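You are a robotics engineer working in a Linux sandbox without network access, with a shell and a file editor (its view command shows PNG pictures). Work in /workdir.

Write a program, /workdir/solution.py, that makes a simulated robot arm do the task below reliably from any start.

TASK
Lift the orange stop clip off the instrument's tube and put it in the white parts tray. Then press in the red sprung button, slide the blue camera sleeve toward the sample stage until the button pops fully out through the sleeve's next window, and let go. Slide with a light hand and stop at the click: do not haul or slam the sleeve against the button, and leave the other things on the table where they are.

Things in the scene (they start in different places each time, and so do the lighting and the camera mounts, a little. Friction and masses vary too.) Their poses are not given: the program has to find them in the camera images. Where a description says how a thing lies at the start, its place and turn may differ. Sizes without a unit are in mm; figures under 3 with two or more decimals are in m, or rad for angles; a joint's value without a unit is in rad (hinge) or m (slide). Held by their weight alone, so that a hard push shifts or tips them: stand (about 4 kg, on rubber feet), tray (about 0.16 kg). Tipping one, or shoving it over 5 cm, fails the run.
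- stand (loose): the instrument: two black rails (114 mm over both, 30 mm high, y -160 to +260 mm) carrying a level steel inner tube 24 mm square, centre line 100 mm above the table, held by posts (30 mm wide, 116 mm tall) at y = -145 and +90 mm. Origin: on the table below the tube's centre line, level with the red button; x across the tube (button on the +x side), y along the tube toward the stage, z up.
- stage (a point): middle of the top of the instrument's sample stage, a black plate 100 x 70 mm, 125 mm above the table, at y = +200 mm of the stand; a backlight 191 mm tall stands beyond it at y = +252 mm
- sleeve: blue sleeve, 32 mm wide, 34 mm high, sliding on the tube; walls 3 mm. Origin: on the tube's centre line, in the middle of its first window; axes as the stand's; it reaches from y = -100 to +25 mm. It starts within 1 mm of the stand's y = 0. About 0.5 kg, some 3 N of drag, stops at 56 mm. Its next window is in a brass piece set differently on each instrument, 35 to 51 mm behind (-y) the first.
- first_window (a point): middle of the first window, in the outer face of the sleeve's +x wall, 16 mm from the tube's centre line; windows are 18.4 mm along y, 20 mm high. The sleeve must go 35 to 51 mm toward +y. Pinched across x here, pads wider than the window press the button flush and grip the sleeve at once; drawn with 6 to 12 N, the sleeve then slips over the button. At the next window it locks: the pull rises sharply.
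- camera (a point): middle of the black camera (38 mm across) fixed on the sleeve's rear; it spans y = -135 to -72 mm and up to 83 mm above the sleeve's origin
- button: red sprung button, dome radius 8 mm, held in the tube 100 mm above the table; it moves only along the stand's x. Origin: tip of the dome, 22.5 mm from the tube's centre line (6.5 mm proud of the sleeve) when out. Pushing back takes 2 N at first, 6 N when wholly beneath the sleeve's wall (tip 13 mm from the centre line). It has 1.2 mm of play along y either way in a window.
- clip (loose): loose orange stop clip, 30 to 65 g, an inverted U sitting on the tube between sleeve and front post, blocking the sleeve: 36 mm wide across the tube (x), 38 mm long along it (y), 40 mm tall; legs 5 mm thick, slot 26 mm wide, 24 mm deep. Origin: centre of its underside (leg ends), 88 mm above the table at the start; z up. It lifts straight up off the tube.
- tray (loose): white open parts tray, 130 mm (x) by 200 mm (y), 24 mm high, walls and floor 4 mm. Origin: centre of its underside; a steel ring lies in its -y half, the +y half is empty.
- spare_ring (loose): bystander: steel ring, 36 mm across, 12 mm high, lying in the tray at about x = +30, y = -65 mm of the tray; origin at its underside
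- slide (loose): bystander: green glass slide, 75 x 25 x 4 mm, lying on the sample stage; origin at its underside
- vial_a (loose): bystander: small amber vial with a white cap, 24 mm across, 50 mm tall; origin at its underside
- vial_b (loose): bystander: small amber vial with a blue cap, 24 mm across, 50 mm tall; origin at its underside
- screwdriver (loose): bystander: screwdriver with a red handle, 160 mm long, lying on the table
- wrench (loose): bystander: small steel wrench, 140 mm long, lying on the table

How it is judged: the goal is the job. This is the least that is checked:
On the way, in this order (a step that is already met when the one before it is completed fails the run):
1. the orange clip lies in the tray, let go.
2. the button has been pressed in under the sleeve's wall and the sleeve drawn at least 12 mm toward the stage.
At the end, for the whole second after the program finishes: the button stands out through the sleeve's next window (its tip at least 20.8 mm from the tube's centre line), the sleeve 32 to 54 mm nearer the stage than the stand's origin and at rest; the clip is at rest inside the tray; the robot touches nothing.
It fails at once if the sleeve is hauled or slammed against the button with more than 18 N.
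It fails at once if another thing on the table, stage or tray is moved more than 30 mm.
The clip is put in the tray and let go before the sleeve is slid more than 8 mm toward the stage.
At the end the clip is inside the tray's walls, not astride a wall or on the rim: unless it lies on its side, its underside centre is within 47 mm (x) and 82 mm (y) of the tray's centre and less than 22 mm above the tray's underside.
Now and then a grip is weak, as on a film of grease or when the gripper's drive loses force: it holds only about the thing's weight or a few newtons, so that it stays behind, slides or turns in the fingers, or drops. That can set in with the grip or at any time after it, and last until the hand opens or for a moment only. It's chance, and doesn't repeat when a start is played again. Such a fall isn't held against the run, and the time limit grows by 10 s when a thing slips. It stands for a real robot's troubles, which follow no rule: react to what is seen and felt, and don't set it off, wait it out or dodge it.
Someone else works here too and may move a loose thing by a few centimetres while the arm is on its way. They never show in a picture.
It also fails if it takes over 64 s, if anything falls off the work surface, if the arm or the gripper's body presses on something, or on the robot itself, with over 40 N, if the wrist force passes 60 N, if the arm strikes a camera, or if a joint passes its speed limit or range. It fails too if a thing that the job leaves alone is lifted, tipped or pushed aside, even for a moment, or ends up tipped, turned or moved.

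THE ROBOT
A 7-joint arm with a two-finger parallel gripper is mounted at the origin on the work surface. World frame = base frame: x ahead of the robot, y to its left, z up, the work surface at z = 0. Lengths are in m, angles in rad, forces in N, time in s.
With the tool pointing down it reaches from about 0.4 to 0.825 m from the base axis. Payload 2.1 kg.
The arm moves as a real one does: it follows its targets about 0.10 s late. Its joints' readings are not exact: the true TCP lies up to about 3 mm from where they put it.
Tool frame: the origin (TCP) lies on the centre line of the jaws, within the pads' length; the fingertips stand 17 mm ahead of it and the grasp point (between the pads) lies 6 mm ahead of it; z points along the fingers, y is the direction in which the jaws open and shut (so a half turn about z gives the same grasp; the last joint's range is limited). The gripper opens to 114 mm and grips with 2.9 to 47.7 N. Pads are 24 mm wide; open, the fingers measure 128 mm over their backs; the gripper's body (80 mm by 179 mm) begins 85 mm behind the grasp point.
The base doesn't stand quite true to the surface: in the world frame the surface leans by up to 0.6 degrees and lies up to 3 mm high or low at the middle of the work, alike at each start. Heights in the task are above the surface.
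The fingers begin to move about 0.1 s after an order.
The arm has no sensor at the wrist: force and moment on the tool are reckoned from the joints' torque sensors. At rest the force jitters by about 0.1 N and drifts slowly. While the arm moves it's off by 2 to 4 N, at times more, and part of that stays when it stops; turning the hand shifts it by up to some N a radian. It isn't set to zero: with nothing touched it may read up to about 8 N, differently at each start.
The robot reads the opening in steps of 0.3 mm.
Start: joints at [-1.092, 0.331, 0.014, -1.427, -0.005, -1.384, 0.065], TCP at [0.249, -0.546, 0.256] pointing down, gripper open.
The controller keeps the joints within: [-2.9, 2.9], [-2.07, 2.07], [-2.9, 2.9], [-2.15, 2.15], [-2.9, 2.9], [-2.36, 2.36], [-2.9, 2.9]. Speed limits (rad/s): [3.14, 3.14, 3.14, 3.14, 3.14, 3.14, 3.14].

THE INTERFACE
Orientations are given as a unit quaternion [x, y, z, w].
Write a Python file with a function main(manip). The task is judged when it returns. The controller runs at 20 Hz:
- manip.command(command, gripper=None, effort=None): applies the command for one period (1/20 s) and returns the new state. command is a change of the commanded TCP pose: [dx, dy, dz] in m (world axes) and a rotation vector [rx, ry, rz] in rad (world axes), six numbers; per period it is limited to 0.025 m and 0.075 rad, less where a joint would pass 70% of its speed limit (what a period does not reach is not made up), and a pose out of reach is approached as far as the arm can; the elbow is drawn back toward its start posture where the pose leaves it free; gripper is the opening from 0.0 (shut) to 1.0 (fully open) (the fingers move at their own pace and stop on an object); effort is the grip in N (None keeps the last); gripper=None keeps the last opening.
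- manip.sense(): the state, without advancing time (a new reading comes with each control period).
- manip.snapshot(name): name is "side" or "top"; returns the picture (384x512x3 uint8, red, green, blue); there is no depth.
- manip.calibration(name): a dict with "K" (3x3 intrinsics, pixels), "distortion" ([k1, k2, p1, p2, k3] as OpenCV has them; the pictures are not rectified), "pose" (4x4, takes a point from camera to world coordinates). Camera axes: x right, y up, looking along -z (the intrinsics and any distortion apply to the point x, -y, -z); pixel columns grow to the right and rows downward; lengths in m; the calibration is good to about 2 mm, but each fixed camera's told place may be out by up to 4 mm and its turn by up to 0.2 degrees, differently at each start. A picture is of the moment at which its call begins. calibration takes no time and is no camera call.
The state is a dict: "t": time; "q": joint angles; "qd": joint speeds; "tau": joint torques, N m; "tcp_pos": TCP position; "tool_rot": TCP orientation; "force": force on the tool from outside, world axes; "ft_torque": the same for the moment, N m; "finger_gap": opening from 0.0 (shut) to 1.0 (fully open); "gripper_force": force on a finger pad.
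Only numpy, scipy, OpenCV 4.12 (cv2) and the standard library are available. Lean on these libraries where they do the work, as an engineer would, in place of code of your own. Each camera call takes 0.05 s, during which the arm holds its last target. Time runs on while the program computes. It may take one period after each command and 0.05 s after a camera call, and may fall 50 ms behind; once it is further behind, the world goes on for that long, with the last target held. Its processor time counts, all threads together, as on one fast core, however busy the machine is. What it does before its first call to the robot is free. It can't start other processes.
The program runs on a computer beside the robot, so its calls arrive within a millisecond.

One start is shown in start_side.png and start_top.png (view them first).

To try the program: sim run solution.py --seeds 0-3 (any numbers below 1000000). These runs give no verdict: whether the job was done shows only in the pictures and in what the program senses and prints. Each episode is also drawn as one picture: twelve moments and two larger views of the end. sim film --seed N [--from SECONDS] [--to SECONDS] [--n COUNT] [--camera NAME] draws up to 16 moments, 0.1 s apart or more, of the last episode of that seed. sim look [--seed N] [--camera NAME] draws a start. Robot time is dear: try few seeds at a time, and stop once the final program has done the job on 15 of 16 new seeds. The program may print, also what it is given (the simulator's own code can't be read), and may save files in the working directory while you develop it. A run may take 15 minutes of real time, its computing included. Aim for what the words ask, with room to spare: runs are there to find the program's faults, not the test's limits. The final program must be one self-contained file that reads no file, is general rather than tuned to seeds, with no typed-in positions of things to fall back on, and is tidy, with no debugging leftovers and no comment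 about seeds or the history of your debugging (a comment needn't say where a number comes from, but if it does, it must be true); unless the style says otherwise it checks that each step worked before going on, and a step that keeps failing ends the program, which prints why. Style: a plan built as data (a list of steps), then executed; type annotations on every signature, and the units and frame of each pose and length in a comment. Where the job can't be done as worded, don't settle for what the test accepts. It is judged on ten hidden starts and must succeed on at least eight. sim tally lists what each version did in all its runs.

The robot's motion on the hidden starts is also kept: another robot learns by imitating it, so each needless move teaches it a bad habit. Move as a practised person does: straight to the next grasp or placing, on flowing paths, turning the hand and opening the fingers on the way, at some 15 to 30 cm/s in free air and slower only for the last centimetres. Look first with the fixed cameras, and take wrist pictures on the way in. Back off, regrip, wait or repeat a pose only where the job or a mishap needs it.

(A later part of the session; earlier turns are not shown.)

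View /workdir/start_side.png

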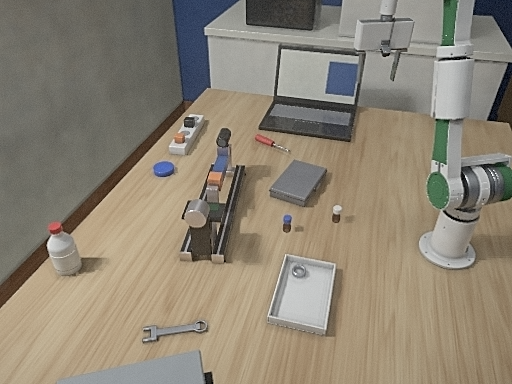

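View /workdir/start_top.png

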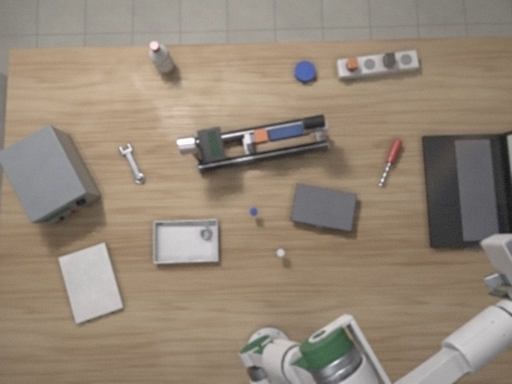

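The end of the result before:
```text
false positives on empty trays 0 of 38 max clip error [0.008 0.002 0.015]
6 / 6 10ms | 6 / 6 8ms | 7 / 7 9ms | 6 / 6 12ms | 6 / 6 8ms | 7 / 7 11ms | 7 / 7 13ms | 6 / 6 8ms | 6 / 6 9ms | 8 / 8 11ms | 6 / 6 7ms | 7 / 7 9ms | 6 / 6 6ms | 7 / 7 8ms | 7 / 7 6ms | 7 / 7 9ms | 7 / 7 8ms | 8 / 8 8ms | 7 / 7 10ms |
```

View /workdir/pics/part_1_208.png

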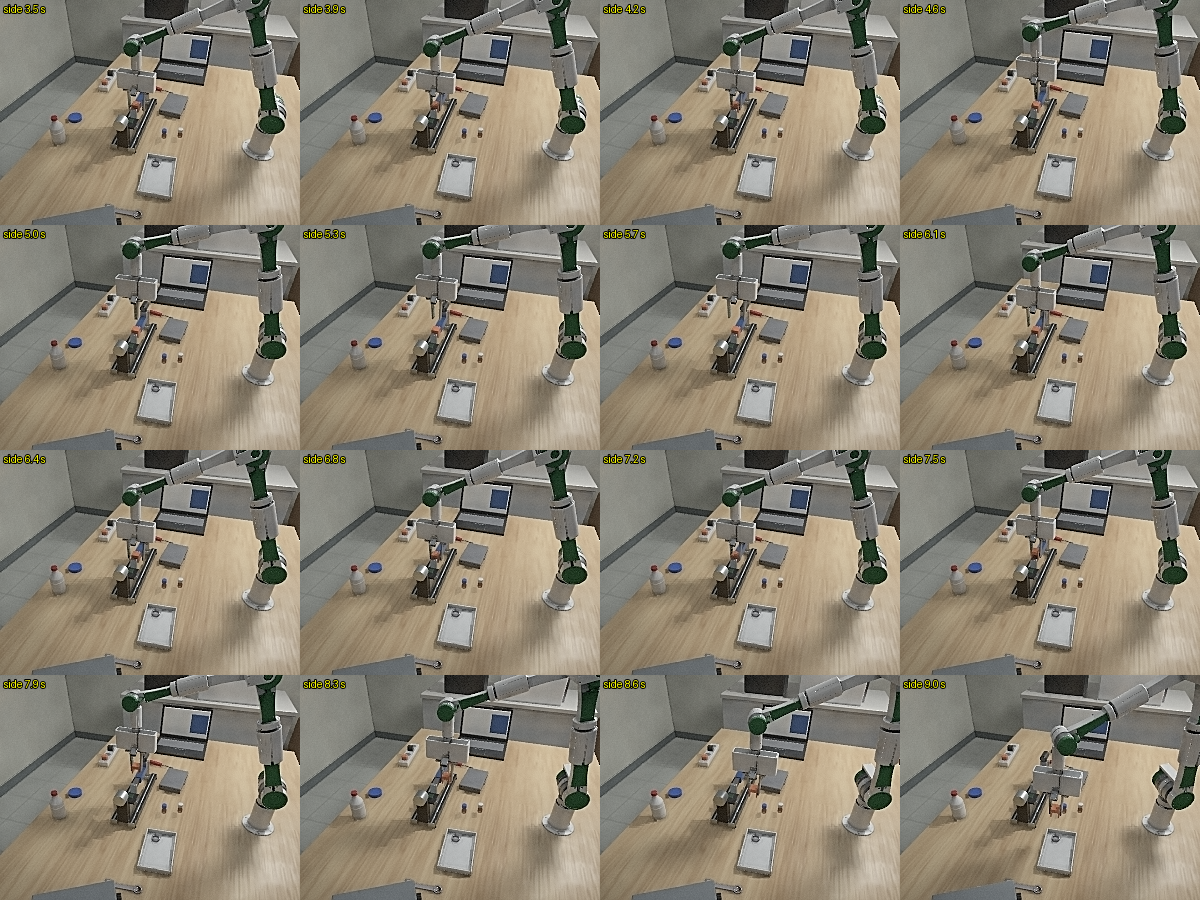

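```bash
cd /workdir; awk 'length>120{print FNR}' solution.py; python3 - <<'E'
import ast,re
src=open('solution.py').read();t=ast.parse(src)
for n in ast.walk(t):
    if isinstance(n,ast.FunctionDef):
        if n.returns is None or any(a.annotation is None and a.arg!='self' for a in n.args.args): print('unannotated',n.name)
        if len(re.findall(r'\b'+n.name+r'\b',src))<2 and n.name!='main': print('unused',n.name)
for w in set(re.findall(r'\b[A-Z_]{4,}\b',src)):
    if len(re.findall(r'\b'+w+r'\b',src))<2: print('unused',w)
E
sed -n 1,75p solution.py; sim run solution.py --seeds 300-315 | grep -v drawn
```

```text
unused MORPH_OPEN
unused INTER_LINEAR
unused BORDER_REPLICATE
"""Put the stop clip in the parts tray, then slide the camera sleeve to its next window.

Units are m, rad, N and s throughout. Frames and poses:
  world         the robot's base frame, z up from the table.
  pose          [x, y, yaw] of the stand's or the tray's own frame, in the world frame.
  hand pose     [x, y, z, heading] of the grasp point in the world frame, fingers pointing
                down; heading is the direction in which the jaws open.
  hand frame    origin at the grasp point, x along the jaws' travel, z up.
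"""
from __future__ import annotations

import itertools
from collections import Counter, deque
from dataclasses import dataclass
from typing import Any, Callable, Iterable, Sequence

import cv2
import numpy as np
from numpy.typing import ArrayLike
from scipy.spatial.transform import Rotation
from scipy.stats import qmc

Array = np.ndarray
cv2.setNumThreads(1)

# The robot.
PERIOD = 0.05                         # s
START_TCP = (0.249, -0.546, 0.256)    # m, world: the controller's first target
MAX_STEP = 0.024                      # m per period, within the controller's limit
GRASP_AHEAD = 0.006                   # m, from the TCP to the grasp point
FINGERTIP = 0.011                     # m, from the grasp point to the fingertips
FULL_OPENING = 0.114                  # m
REACH = (0.40, 0.82)                  # m from the base axis

# The things.
TUBE_HEIGHT = 0.100                   # m above the table, the tube's centre line
CLIP_SIZE = 0.038                     # m, the clip taken as a cube
CLIP_SEAT = (0.038, 0.068)            # m, the seated clip's centre along the stand's y
CLIP_SEAT_HEIGHT = 0.108              # m above the table, the seated clip's centre
CLIP_TRAY_HEIGHT = 0.024              # m above the table, its centre when in the tray
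SLEEVE_WIDTH = 0.032                  # m
SLEEVE_FRONT = 0.025                  # m, y in the sleeve's frame
NEXT_WINDOW = (0.032, 0.054)          # m, the sleeve's travel along the stand's y at the click

# The motions.
OPENING = 0.066                       # m between the pads, around the clip or the sleeve
CRUISE, VERTICAL = 0.27, 0.16         # m/s
CAREFUL, CREEP = 0.07, 0.02           # m/s
TURN_RATE = 0.9                       # rad/s
MARGIN = 0.020                        # m kept from obstacles in free air
CLIP_LIFT = 0.068                     # m straight up, to clear the tube even if the clip has slid down
CLUTTER_TOP = 0.050                   # m above the table, the tallest loose thing
LOOK_AT = (0.17, 0.065)               # m from a goal, where it is looked at again
BUMP_FORCE = 12.0                     # N
TOUCH_FORCE = 3.0                     # N
CENTRING_GRIP, CLIP_GRIP, SLEEVE_GRIP = 5.0, 15.0, 25.0   # N
PINCH_AT = (-0.001, 0.004, -0.006)    # m, y in the sleeve's frame; the next one after a jam
SIGHT_ERROR = 0.008                   # m allowed between the sleeve's travel as seen and as felt
SLIDE_SPEED = 0.018                   # m/s
FIRM_PULL, MAX_PULL = 10.0, 15.5      # N: the least that is taken for the lock, and the limit
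CLICK_RISE = 5.0                      # N above the sleeve's running drag


class StepFailed(Exception):
    """A step's check did not pass; the message says why."""


# ---------------------------------------------------------------- geometry

def to_world(pose: ArrayLike, points: ArrayLike) -> Array:
    """Points (m, ... x 3) of a pose's frame, in the world frame."""
    x, y, yaw = pose
    c, s = np.cos(yaw), np.sin(yaw)
    return np.asarray(points, float) @ np.array([[c, s, 0], [-s, c, 0], [0, 0, 1]]) + [x, y, 0]

seed 300: ran (16.82 s, 0.07 s of it while the program computed)
  peaks (forces smoothed over 0.04 s; joint_speed as a share of its limit): {'wrist_N': 10.77, 'joint_speed': 0.26}
  printed:
    click after 38.0 mm (seen: 38 mm) at 10.1 N, running drag 4.6 N
    done: the clip is in the tray and the sleeve is locked at its next window
seed 301: ran (16.29 s, 0.09 s of it while the program computed)
  peaks (forces smoothed over 0.04 s; joint_speed as a share of its limit): {'wrist_N': 9.84, 'joint_speed': 0.28}
  printed:
    click after 40.5 mm (seen: 42 mm) at 10.7 N, running drag 4.4 N
    done: the clip is in the tray and the sleeve is locked at its next window
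seed 302: ran (16.19 s, 0.09 s of it while the program computed)
  peaks (forces smoothed over 0.04 s; joint_speed as a share of its limit): {'wrist_N': 10.79, 'joint_speed': 0.27}
  printed:
    click after 52.0 mm (seen: 53 mm) at 10.5 N, running drag 5.4 N
    done: the clip is in the tray and the sleeve is locked at its next window
seed 303: ran (15.74 s, 0.09 s of it while the program computed)
  peaks (forces smoothed over 0.04 s; joint_speed as a share of its limit): {'wrist_N': 12.47, 'joint_speed': 0.3}
  printed:
    click after 41.0 mm (seen: 38 mm) at 11.0 N, running drag 4.3 N
    done: the clip is in the tray and the sleeve is locked at its next window
seed 304: ran (16.62 s, 0.07 s of it while the program computed)
  peaks (forces smoothed over 0.04 s; joint_speed as a share of its limit): {'wrist_N': 11.86, 'joint_speed': 0.28}
  printed:
    click after 43.9 mm (seen: 46 mm) at 10.6 N, running drag 5.2 N
    done: the clip is in the tray and the sleeve is locked at its next window
seed 305: ran (16.83 s, 0.13 s of it while the program computed)
  peaks (forces smoothed over 0.04 s; joint_speed as a share of its limit): {'wrist_N': 10.11, 'joint_speed': 0.25}
  printed:
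    click after 37.9 mm (seen: 39 mm) at 11.0 N, running drag 4.0 N
    done: the clip is in the tray and the sleeve is locked at its next window
seed 306: ran (17.19 s, 0.09 s of it while the program computed)
  peaks (forces smoothed over 0.04 s; joint_speed as a share of its limit): {'wrist_N': 12.68, 'joint_speed': 0.29}
  printed:
    click after 50.2 mm (seen: 51 mm) at 10.4 N, running drag 2.8 N
    done: the clip is in the tray and the sleeve is locked at its next window
seed 307: ran (15.4 s, 0.05 s of it while the program computed)
  peaks (forces smoothed over 0.04 s; joint_speed as a share of its limit): {'wrist_N': 10.38, 'joint_speed': 0.26}
  printed:
    click after 38.4 mm (seen: 40 mm) at 10.1 N, running drag 4.0 N
    done: the clip is in the tray and the sleeve is locked at its next window
seed 308: ran (19.43 s, 0.13 s of it while the program computed)
  peaks (forces smoothed over 0.04 s; joint_speed as a share of its limit): {'wrist_N': 12.83, 'joint_speed': 0.28}
  printed:
    slide to the click: the fingers slid along the sleeve
    click after 52.3 mm (seen: 51 mm) at 10.2 N, running drag 2.2 N
    done: the clip is in the tray and the sleeve is locked at its next window
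seed 309: ran (16.93 s, 0.08 s of it while the program computed)
  peaks (forces smoothed over 0.04 s; joint_speed as a share of its limit): {'wrist_N': 10.69, 'joint_speed': 0.26}
  printed:
    click after 38.9 mm (seen: 40 mm) at 11.8 N, running drag 5.7 N
    done: the clip is in the tray and the sleeve is locked at its next window
seed 310: ran (16.23 s, 0.13 s of it while the program computed)
  peaks (forces smoothed over 0.04 s; joint_speed as a share of its limit): {'wrist_N': 10.94, 'joint_speed': 0.24}
  printed:
    click after 37.1 mm (seen: 37 mm) at 10.6 N, running drag 5.1 N
    done: the clip is in the tray and the sleeve is locked at its next window
seed 311: ran (18.24 s, 0.09 s of it while the program computed)
  peaks (forces smoothed over 0.04 s; joint_speed as a share of its limit): {'wrist_N': 10.54, 'joint_speed': 0.25}
  printed:
    click after 50.4 mm (seen: 53 mm) at 10.1 N, running drag 3.6 N
    done: the clip is in the tray and the sleeve is locked at its next window
seed 312: ran (16.97 s, 0.07 s of it while the program computed)
  peaks (forces smoothed over 0.04 s; joint_speed as a share of its limit): {'wrist_N': 10.59, 'joint_speed': 0.31}
  printed:
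    click after 38.4 mm (seen: 41 mm) at 10.6 N, running drag 3.4 N
    done: the clip is in the tray and the sleeve is locked at its next window
seed 313: ran (16.57 s, 0.12 s of it while the program computed)
  peaks (forces smoothed over 0.04 s; joint_speed as a share of its limit): {'wrist_N': 14.91, 'joint_speed': 0.38}
  printed:
    click after 38.0 mm (seen: 38 mm) at 10.5 N, running drag 4.0 N
    done: the clip is in the tray and the sleeve is locked at its next window
seed 314: ran (18.12 s, 0.07 s of it while the program computed)
  peaks (forces smoothed over 0.04 s; joint_speed as a share of its limit): {'wrist_N': 12.2, 'joint_speed': 0.27}
  printed:
    click after 48.9 mm (seen: 51 mm) at 11.1 N, running drag 3.3 N
    done: the clip is in the tray and the sleeve is locked at its next window
seed 315: ran (16.83 s, 0.08 s of it while the program computed)
  peaks (forces smoothed over 0.04 s; joint_speed as a share of its limit): {'wrist_N': 9.76, 'joint_speed': 0.25}
  printed:
    click after 50.3 mm (seen: 53 mm) at 10.9 N, running drag 5.0 N
    done: the clip is in the tray and the sleeve is locked at its next window
16 run
```

```bash
cd /workdir; python3 - <<'E'
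import cv2,glob,numpy as np
ims=[cv2.imread(glob.glob(f'pics/film_*_{s}.png')[0]) for s in range(300,316)]
t=[np.hstack([cv2.resize(i[40:220,50:230],(280,280)),i[810:1090,720:1020]]) for i in ims];t+=[t[0]*0]*2
cv2.imwrite('dev/o.png',np.vstack([np.hstack(t[i:i+3]) for i in range(0,18,3)]))
E
sim tally | tail -25
```

View /workdir/dev/o.png

```text
versions 1-7: 24 runs
version 8, dev/f14.py: 1 runs, on seeds 14; peak wrist force 15 N, highest fall 164 mm, largest shift of a thing to be left alone 57 mm
version 9, dev/f13.py: 1 runs, on seeds 13; peak wrist force 12 N, highest fall 124 mm, largest shift of a thing to be left alone 0 mm
version 10, dev/f15.py: 1 runs, on seeds 15; peak wrist force 33 N, highest fall 26 mm, largest shift of a thing to be left alone 0 mm
version 11, dev/f16.py: 1 runs, on seeds 16; peak wrist force 14 N, highest fall 10 mm, largest shift of a thing to be left alone 0 mm
version 12, dev/f17.py: 1 runs, on seeds 17; peak wrist force 25 N, highest fall 110 mm, largest shift of a thing to be left alone 0 mm
version 13, dev/f15.py: 1 runs, on seeds 15; peak wrist force 20 N, highest fall 26 mm, largest shift of a thing to be left alone 0 mm
version 14, dev/f17.py: 1 runs, on seeds 17; peak wrist force 12 N, highest fall 110 mm, largest shift of a thing to be left alone 0 mm
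version 15, dev/cap2.py: 30 runs, on seeds 100-129; peak wrist force 0 N, highest fall 0 mm, largest shift of a thing to be left alone 0 mm
version 16, dev/f15.py: 1 runs, on seeds 15; peak wrist force 18 N, highest fall 39 mm, largest shift of a thing to be left alone 0 mm
version 17, solution.py: 16 runs, on seeds 200-215; peak wrist force 14 N, highest fall 0 mm, largest shift of a thing to be left alone 0 mm
version 18, dev/run.py: 1 runs, on seeds 214; peak wrist force 11 N, highest fall 0 mm, largest shift of a thing to be left alone 0 mm
version 19, solution.py as it stands: 16 runs, on seeds 300-315; peak wrist force 15 N, highest fall 0 mm, largest shift of a thing to be left alone 0 mm
```

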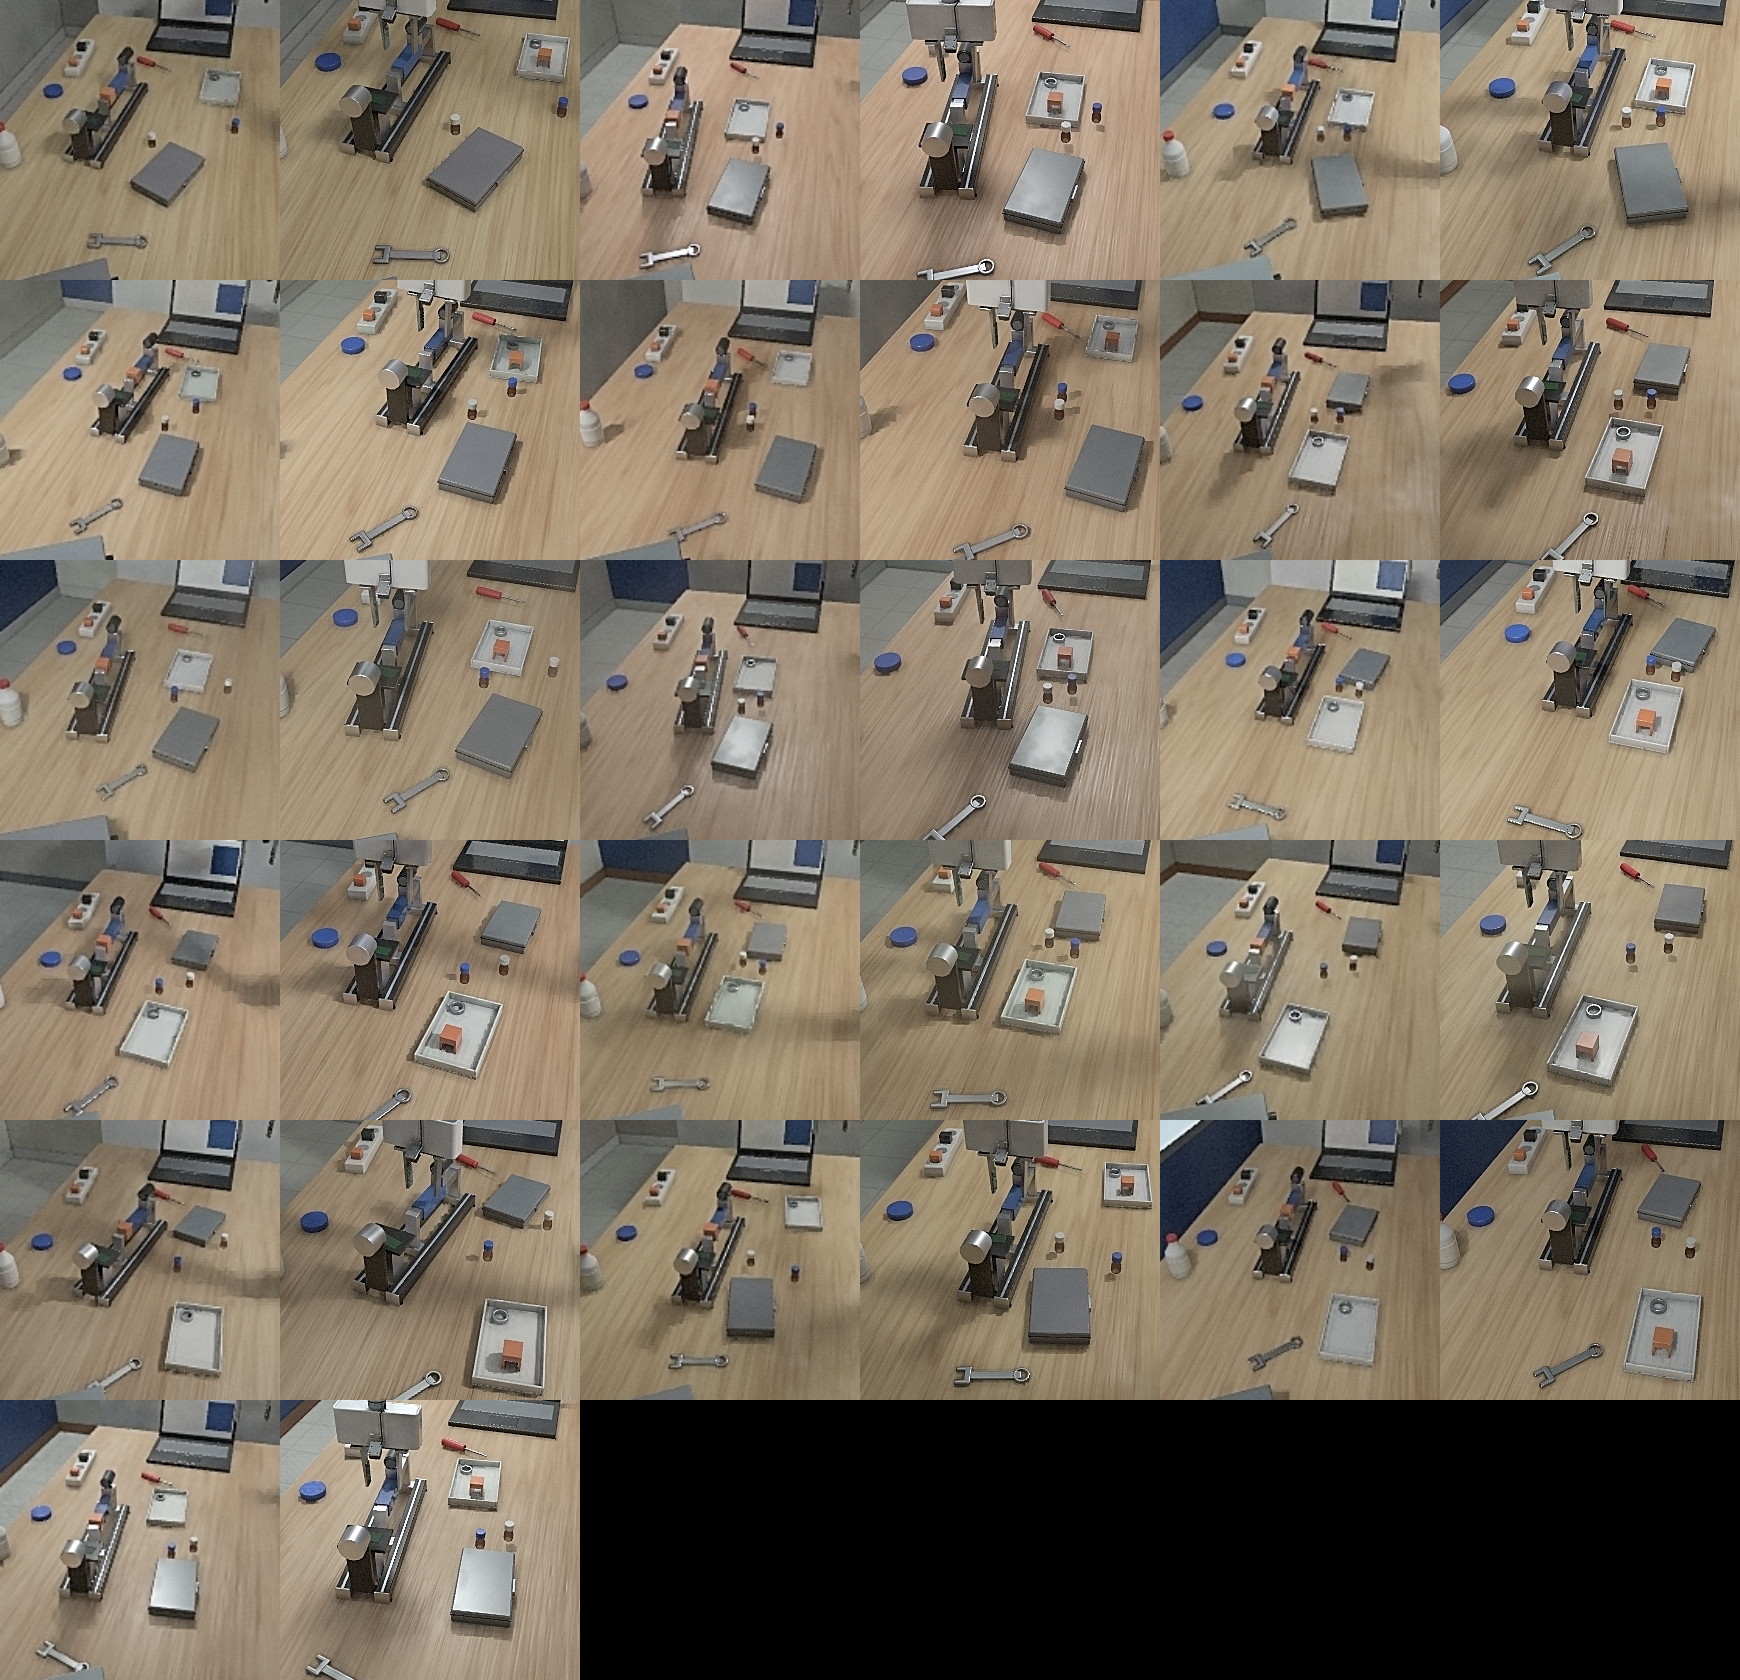

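```bash
cd /workdir; cat > dev/shift.py <<'E'
_d=set()
def HOOK(r,tag,c,g,e):
    j=r.job
    return c,g,e
_sv=Job.survey;_ls=Job.look_at_stand;_lt=Job.look_at_tray;_n=Counter()
def survey(j):
    _sv(j);j.scene.stand=j.scene.stand+[.02,-.03,.06];j.scene.tray=j.scene.tray+[-.025,.035,-.1]
def lt(j):
    _n['t']+=1
    return False if _n['t']==1 else _lt(j)
Job.look_at_tray=lt;PLAN[0]=Step('survey',survey,3)
E
cat solution.py dev/harness.py dev/shift.py > dev/run.py; sim run dev/run.py --seeds 316-317
```

```text
seed 316: ran (19.6 s)
  peaks (forces smoothed over 0.04 s; joint_speed as a share of its limit): {'wrist_N': 11.33, 'joint_speed': 0.3}
  printed:
    the instrument has moved by 36 mm
    the tray has moved by 43 mm
    click after 50.3 mm (seen: 50 mm) at 10.8 N, running drag 5.1 N
    done: the clip is in the tray and the sleeve is locked at its next window
    /workdir/dev/log_0.67_-0.15_0.29.pkl tube_x -1.1
seed 317: ran (18.69 s, 0.09 s of it while the program computed)
  peaks (forces smoothed over 0.04 s; joint_speed as a share of its limit): {'wrist_N': 11.81, 'joint_speed': 0.39}
  printed:
    the instrument has moved by 37 mm
    the tray has moved by 43 mm
    click after 47.3 mm (seen: 49 mm) at 10.2 N, running drag 2.9 N
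    done: the clip is in the tray and the sleeve is locked at its next window
    /workdir/dev/log_0.64_-0.10_0.24.pkl tube_x 1.4
seed 316 drawn, picture: /workdir/pics/film_97_316.png
seed 317 drawn, picture: /workdir/pics/film_97_317.png
2 run
```

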